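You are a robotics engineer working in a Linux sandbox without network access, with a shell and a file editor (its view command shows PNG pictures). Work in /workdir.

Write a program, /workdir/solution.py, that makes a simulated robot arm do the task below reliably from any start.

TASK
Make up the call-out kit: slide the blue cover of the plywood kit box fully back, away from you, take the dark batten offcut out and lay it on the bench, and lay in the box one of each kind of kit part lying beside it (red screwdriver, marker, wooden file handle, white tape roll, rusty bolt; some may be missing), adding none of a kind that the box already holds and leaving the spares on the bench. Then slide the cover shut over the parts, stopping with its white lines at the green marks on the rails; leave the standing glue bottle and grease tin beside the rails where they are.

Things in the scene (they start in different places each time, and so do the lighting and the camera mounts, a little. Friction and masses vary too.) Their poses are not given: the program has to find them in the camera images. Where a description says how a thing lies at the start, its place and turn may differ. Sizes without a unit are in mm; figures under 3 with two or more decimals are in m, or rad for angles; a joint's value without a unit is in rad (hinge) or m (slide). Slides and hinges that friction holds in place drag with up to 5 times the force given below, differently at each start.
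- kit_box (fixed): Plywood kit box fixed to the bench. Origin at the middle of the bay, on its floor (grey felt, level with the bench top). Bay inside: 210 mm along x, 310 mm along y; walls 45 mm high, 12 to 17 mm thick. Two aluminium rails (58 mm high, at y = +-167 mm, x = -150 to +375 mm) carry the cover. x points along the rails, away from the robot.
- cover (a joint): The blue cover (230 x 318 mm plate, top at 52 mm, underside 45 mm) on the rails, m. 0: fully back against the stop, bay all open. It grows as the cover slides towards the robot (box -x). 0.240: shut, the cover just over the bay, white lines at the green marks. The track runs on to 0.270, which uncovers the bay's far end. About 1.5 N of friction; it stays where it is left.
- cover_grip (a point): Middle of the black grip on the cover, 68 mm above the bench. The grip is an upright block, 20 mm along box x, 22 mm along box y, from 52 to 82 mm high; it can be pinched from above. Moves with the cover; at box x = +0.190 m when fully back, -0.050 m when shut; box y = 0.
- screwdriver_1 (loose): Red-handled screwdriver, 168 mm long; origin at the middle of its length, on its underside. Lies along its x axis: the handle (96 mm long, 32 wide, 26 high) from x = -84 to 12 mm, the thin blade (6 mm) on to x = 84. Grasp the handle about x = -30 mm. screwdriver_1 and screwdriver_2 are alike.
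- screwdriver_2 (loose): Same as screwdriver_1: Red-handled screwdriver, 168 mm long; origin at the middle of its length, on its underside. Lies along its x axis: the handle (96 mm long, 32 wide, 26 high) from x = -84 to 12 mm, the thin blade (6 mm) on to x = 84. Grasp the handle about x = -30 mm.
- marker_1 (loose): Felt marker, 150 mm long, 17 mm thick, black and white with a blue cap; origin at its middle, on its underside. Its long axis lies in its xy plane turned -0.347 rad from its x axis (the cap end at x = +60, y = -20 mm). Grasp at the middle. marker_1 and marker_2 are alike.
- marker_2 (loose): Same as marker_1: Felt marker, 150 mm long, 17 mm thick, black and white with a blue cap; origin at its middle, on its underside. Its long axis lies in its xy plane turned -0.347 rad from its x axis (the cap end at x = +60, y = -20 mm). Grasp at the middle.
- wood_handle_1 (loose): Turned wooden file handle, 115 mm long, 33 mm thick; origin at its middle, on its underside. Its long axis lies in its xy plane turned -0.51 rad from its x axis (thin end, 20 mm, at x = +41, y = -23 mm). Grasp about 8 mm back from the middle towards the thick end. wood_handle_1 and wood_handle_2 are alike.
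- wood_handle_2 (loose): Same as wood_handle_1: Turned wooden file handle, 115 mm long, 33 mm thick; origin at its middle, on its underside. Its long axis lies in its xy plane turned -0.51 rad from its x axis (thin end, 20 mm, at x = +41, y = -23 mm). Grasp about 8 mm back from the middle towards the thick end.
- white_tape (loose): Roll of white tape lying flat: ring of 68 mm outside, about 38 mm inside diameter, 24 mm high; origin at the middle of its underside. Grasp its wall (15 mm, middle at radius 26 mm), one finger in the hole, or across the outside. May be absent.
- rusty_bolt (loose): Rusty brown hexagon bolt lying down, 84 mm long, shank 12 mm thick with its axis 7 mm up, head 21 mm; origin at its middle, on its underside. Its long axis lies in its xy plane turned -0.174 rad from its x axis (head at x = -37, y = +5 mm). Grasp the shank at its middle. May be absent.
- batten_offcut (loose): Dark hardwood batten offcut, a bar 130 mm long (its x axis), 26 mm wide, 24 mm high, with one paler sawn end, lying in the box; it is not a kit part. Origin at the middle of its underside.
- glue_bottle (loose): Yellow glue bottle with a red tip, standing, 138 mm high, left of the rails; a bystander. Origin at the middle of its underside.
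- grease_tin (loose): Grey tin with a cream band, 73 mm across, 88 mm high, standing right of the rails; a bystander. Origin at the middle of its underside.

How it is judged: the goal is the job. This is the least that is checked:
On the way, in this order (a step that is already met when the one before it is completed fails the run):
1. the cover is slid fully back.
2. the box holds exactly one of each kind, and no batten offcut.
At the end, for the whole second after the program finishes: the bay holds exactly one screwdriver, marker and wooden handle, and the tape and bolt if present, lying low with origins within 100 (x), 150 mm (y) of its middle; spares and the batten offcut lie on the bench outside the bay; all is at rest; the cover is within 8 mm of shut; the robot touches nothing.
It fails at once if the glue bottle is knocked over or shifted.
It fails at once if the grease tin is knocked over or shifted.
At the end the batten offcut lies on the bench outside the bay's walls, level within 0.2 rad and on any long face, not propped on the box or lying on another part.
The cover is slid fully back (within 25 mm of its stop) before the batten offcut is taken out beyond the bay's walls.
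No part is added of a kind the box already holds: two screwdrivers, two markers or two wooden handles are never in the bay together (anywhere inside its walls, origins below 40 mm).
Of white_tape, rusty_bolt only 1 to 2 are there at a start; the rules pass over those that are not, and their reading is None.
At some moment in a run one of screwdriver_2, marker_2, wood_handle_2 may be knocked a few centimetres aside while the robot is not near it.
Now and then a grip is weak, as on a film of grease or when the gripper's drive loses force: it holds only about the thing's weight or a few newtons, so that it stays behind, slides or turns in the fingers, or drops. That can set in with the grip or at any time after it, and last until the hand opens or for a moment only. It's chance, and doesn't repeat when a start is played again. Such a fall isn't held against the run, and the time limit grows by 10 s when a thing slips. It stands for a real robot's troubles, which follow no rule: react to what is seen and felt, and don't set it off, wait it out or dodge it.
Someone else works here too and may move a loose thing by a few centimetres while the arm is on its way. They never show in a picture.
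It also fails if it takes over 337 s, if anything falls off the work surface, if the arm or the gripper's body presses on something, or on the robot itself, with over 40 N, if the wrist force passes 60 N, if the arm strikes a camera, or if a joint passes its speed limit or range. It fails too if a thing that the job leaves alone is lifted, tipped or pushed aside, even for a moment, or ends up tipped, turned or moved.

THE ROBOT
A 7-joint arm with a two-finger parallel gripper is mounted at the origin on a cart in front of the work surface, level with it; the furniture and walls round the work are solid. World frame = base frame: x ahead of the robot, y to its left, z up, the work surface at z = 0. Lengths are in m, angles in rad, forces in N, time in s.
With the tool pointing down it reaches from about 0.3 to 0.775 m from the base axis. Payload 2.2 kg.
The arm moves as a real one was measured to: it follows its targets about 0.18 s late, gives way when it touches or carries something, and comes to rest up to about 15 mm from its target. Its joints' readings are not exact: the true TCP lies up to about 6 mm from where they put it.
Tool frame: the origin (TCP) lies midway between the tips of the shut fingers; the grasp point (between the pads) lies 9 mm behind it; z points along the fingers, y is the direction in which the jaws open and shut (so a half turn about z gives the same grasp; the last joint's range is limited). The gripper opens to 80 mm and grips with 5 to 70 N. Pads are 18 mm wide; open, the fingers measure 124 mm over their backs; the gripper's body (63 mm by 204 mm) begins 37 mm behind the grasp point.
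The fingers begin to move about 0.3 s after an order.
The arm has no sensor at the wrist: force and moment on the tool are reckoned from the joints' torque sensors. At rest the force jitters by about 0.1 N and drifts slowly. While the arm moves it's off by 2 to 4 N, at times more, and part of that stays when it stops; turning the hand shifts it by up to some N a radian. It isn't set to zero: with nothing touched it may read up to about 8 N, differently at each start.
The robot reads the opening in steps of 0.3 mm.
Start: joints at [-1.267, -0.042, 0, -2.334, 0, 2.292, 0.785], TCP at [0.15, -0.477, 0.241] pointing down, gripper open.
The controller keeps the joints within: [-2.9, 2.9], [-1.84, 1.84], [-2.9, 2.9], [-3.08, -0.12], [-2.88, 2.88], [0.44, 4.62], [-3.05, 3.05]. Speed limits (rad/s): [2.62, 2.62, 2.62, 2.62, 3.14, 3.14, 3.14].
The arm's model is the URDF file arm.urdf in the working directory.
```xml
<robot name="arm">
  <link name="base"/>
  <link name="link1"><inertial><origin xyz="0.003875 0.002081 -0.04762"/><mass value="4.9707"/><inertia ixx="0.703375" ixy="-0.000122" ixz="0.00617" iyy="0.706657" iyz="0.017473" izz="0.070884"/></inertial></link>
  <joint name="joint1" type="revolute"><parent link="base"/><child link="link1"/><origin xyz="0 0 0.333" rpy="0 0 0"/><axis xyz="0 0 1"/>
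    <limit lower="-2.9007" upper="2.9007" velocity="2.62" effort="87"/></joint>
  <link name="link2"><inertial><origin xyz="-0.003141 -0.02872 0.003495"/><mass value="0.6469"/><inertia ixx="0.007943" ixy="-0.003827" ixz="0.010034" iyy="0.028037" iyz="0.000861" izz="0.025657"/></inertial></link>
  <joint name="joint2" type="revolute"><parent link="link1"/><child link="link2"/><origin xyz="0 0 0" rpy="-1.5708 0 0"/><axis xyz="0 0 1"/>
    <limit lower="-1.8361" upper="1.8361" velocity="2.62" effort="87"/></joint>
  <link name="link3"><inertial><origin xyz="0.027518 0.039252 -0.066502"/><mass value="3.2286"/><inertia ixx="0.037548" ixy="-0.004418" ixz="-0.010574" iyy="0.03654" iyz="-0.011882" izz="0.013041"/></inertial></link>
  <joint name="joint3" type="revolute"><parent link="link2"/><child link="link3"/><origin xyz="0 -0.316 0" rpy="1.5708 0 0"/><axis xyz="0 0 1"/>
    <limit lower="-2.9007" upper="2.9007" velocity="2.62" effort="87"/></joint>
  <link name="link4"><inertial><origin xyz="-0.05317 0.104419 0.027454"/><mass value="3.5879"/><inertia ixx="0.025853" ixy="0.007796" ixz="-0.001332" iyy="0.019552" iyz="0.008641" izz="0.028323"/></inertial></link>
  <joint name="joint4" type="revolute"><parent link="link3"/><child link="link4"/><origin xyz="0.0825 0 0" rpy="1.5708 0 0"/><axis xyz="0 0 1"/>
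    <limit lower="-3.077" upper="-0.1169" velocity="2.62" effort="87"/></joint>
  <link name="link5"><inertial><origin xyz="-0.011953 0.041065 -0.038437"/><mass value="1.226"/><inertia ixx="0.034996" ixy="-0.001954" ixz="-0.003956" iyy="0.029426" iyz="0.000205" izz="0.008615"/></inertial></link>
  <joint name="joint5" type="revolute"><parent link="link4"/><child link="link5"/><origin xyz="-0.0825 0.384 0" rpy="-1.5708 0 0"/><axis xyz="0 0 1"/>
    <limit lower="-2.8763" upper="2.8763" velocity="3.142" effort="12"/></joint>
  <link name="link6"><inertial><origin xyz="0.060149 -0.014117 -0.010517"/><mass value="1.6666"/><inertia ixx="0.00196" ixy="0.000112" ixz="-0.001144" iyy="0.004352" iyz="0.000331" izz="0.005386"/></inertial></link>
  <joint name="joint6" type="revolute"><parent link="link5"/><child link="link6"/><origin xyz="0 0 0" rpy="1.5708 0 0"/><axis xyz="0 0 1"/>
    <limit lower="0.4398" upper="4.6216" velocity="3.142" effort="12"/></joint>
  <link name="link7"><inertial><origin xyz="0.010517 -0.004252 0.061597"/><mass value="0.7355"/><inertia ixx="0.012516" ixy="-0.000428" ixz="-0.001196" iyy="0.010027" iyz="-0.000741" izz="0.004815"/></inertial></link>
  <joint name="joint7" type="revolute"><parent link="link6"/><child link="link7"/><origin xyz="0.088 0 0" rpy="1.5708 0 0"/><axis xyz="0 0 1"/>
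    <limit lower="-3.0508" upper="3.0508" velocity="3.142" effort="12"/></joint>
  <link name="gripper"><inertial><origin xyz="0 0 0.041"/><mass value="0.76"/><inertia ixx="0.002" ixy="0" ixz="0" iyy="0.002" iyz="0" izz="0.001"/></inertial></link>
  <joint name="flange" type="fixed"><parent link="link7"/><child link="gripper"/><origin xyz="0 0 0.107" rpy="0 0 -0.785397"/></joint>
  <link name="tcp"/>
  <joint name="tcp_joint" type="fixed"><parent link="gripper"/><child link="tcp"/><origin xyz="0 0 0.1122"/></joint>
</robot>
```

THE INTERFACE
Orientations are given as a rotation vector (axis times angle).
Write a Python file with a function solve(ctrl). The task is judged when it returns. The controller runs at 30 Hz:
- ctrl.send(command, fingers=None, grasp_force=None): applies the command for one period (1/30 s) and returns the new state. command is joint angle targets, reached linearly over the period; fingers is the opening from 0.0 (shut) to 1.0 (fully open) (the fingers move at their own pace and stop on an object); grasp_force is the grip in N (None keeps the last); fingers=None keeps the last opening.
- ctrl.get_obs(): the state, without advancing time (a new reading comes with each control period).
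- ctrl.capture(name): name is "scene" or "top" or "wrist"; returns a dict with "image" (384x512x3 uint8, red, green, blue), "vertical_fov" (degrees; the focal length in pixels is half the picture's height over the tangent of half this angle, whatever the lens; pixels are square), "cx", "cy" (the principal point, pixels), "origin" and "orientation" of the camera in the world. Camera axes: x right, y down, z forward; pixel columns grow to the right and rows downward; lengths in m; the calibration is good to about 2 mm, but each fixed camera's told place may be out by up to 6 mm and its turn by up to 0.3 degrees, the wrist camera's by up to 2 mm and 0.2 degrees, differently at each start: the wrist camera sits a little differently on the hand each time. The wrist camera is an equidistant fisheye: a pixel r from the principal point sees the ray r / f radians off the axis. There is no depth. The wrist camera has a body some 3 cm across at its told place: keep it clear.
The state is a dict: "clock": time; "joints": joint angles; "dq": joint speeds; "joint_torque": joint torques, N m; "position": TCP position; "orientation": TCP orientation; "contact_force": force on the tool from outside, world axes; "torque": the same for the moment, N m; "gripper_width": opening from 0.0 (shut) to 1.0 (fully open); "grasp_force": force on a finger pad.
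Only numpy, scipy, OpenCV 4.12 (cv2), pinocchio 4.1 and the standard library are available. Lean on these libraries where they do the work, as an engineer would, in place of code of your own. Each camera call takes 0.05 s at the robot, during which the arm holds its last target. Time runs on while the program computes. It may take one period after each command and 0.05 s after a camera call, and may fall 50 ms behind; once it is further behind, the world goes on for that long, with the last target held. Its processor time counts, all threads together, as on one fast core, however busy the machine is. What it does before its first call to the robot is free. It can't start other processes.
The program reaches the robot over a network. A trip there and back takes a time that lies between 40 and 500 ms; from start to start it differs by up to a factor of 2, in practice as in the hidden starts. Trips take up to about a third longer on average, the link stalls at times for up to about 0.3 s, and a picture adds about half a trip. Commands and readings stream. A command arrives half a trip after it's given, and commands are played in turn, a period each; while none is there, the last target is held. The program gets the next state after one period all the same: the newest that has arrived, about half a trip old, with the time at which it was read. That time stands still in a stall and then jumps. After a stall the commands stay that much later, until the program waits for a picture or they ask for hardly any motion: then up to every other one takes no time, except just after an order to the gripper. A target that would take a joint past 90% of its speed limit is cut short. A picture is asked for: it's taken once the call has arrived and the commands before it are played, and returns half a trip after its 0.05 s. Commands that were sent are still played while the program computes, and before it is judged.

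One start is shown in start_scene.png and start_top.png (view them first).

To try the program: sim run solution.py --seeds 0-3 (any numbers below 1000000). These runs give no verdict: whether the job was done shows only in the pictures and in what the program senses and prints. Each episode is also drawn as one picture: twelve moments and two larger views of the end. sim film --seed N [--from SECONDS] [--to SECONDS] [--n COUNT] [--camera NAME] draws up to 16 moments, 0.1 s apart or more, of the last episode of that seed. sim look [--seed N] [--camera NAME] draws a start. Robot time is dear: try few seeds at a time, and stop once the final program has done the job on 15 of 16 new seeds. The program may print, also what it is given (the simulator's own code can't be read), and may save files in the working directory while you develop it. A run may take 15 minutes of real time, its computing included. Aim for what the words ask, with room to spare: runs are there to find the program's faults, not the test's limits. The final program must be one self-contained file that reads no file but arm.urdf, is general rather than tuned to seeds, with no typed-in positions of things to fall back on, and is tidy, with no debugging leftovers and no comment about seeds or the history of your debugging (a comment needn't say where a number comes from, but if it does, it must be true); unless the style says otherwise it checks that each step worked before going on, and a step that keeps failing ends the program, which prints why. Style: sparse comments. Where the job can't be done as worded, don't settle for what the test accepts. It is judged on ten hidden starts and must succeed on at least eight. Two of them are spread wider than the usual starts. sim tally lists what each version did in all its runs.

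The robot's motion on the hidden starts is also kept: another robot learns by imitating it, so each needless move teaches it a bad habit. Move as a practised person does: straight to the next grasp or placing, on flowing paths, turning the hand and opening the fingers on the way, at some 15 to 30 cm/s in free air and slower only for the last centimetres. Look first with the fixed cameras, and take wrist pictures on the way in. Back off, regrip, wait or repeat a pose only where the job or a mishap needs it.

View /workdir/start_scene.png

View /workdir/start_top.png

```bash
cd /workdir; ls -la; sim --help; sim run --help; sim look --help; sim film --help; nproc; free -g; python3 -V
```

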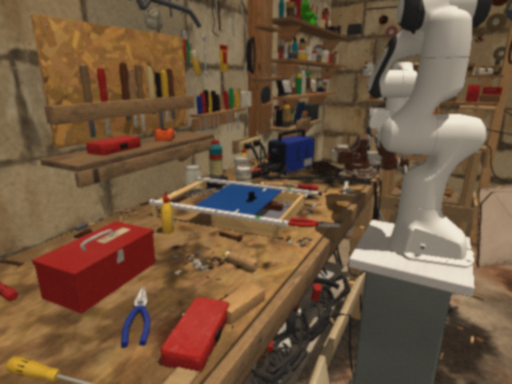

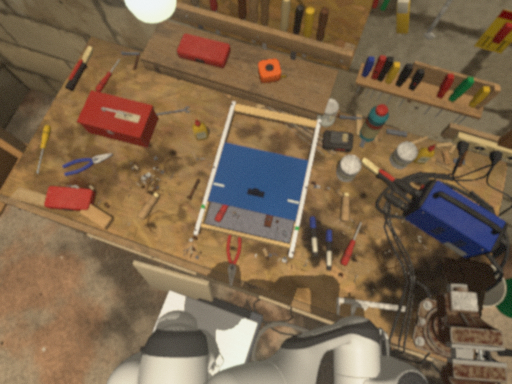

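```text
total 604
drwxr-xr-x  3 agent agent   4096 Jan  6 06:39 .
drwxr-xr-x 23 root  root    4096 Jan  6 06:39 ..
-rw-r--r--  1 agent agent   3568 Jan  1  1970 arm.urdf
drwxr-xr-x  2 agent agent   4096 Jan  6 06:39 pics
-rw-r--r--  1 agent agent 268699 Jan  1  1970 start_scene.png
-rw-r--r--  1 agent agent 328244 Jan  1  1970 start_top.png
usage: sim [-h] {run,look,film,tally} ...

positional arguments:
  {run,look,film,tally}

options:
  -h, --help            show this help message and exit
usage: sim run [-h] [--seeds SEEDS] [--film] program

positional arguments:
  program

options:
  -h, --help     show this help message and exit
  --seeds SEEDS
  --film
usage: sim look [-h] [--seed SEED] [--camera CAMERA]

options:
  -h, --help       show this help message and exit
  --seed SEED
  --camera CAMERA
usage: sim film [-h] [--seed SEED] [--from START] [--to STOP] [--n N]
                [--camera CAMERA]

options:
  -h, --help       show this help message and exit
  --seed SEED
  --from START
  --to STOP
  --n N
  --camera CAMERA
4
               total        used        free      shared  buff/cache   available
Mem:               7           0           6           0           0           7
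Swap:              0           0           0
Python 3.13.15
```

```bash
cd /workdir; mkdir -p dev data; cat > dev/cap.py <<'E'
import pickle, os, time, numpy as np
def solve(ctrl):
    o=ctrl.get_obs(); print(o)
    d={n:ctrl.capture(n) for n in ('top','scene','wrist')}
    for n in d: print(n,{k:v for k,v in d[n].items() if k!='image'})
    d['obs']=o
    print(os.getcwd(), dir(ctrl))
    pickle.dump(d,open('data/cap_%d.pkl'%(time.time()*1000),'wb'))
E
time sim run dev/cap.py --seeds 0-1; ls data pics; sim look --seed 2 --camera top; sim tally
```

```text
seed 0: ran (2.9 s)
  peaks (forces smoothed over 0.04 s; joint_speed as a share of its limit): {'wrist_N': 0.09, 'joint_speed': 0.0}
  printed:
    {'clock': 0.0, 'joints': array([-1.26711747e+00, -4.25976944e-02,  1.33154831e-04, -2.33671156e+00,
            1.99667035e-08,  2.29239796e+00,  7.85432741e-01]), 'dq': array([-6.32231382e-04, -3.72054000e-04, -6.14703927e-04,  2.23385641e-04,
            6.43189159e-04,  1.27229434e-03, -1.95382604e-05]), 'joint_torque': array([ -0.91827663, -27.79096053,  -0.91257881,  22.07051594,
             0.30853954,   2.69986474,   0.12619086]), 'position': array([ 0.14929473, -0.47619386,  0.240559  ]), 'orientation': array([-2.53116543e+00,  1.85915274e+00,  2.17692901e-03]), 'contact_force': array([ 1.4248044 ,  1.10104447, -1.73979652]), 'torque': array([ 0.17787491, -0.15841343,  0.04479618]), 'grasp_force': 0.0, 'gripper_width': 0.999142857142857}
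    top {'vertical_fov': 53.63038351013435, 'cx': 259.58682273811905, 'cy': 188.79759865138834, 'origin': array([ 0.21283492, -0.15654048,  1.32949269]), 'orientation': array([-2.43627925,  1.54964007, -0.22905314])}
    scene {'vertical_fov': 57.82480231321381, 'cx': 248.2686623550817, 'cy': 189.8652892510167, 'origin': array([-0.01761016,  1.03692642,  0.45037296]), 'orientation': array([-0.51146703,  2.27457182, -1.64508725])}
    wrist {'vertical_fov': 65.70646984690485, 'cx': 250.56825149913342, 'cy': 190.74919939288947, 'origin': array([ 0.14654443, -0.55060357,  0.33279829]), 'orientation': array([ 0.46218772, -3.01385565, -0.50873497])}
    /workdir ['Unreachable', '__class__', '__delattr__', '__dict__', '__dir__', '__doc__', '__eq__', '__format__', '__ge__', '__getattribute__', '__getstate__', '__gt__', '__hash__', '__init__', '__init_subclass__', '__le__', '__lt__', '__module__', '__ne__', '__new__', '__reduce__', '__reduce_ex__', '__repr__', '__setattr__', '__sizeof__', '__str__', '__subclasshook__', '__weakref__', 'capture', 'get_obs', 'send']
seed 1: ran (2.66 s)
  peaks (forces smoothed over 0.04 s; joint_speed as a share of its limit): {'wrist_N': 0.09, 'joint_speed': 0.0}
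  printed:
    {'clock': 0.0, 'joints': array([-1.26709653e+00, -4.25785022e-02,  1.03949619e-04, -2.33673240e+00,
            5.93577017e-06,  2.29245336e+00,  7.85391348e-01]), 'dq': array([-0.00054234, -0.00014377,  0.00055806,  0.00075516,  0.00072035,
            0.00080571,  0.00015657]), 'joint_torque': array([  0.47483234, -27.04556836,   0.4819363 ,  20.62645876,
             0.50389964,   2.17490328,   0.0477542 ]), 'position': array([ 0.14929205, -0.47619658,  0.24054531]), 'orientation': array([-2.53119623e+00,  1.85911838e+00,  2.15217647e-03]), 'contact_force': array([-0.28841707, -2.21712273, -0.48012943]), 'torque': array([-0.01608462,  0.00125683, -0.02717772]), 'grasp_force': 0.0, 'gripper_width': 0.999142857142857}
    top {'vertical_fov': 53.63038351013435, 'cx': 259.58682273811905, 'cy': 188.79759865138834, 'origin': array([ 0.21261115, -0.16723108,  1.32500894]), 'orientation': array([-2.44072667,  1.57597358, -0.20097157])}
    scene {'vertical_fov': 57.82480231321381, 'cx': 248.2686623550817, 'cy': 189.8652892510167, 'origin': array([-0.00143906,  1.05531126,  0.4530421 ]), 'orientation': array([-0.56625376,  2.26497167, -1.63602009])}
    wrist {'vertical_fov': 65.70646984690485, 'cx': 250.56825149913342, 'cy': 190.74919939288947, 'origin': array([ 0.14654413, -0.55060361,  0.33279759]), 'orientation': array([ 0.46218788, -3.01385557, -0.50873478])}
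    /workdir ['Unreachable', '__class__', '__delattr__', '__dict__', '__dir__', '__doc__', '__eq__', '__format__', '__ge__', '__getattribute__', '__getstate__', '__gt__', '__hash__', '__init__', '__init_subclass__', '__le__', '__lt__', '__module__', '__ne__', '__new__', '__reduce__', '__reduce_ex__', '__repr__', '__setattr__', '__sizeof__', '__str__', '__subclasshook__', '__weakref__', 'capture', 'get_obs', 'send']
2 run
data:
cap_1799217590857.pkl
cap_1799217591171.pkl

pics:
picture: /workdir/pics/look_1.png
version 1, dev/cap.py: 2 runs, on seeds 0-1; peak wrist force 0 N, highest fall 0 mm, largest shift of a thing to be left alone 0 mm
The program as it stands hasn't run.

real	0m7.560s
user	0m0.022s
sys	0m0.004s
```

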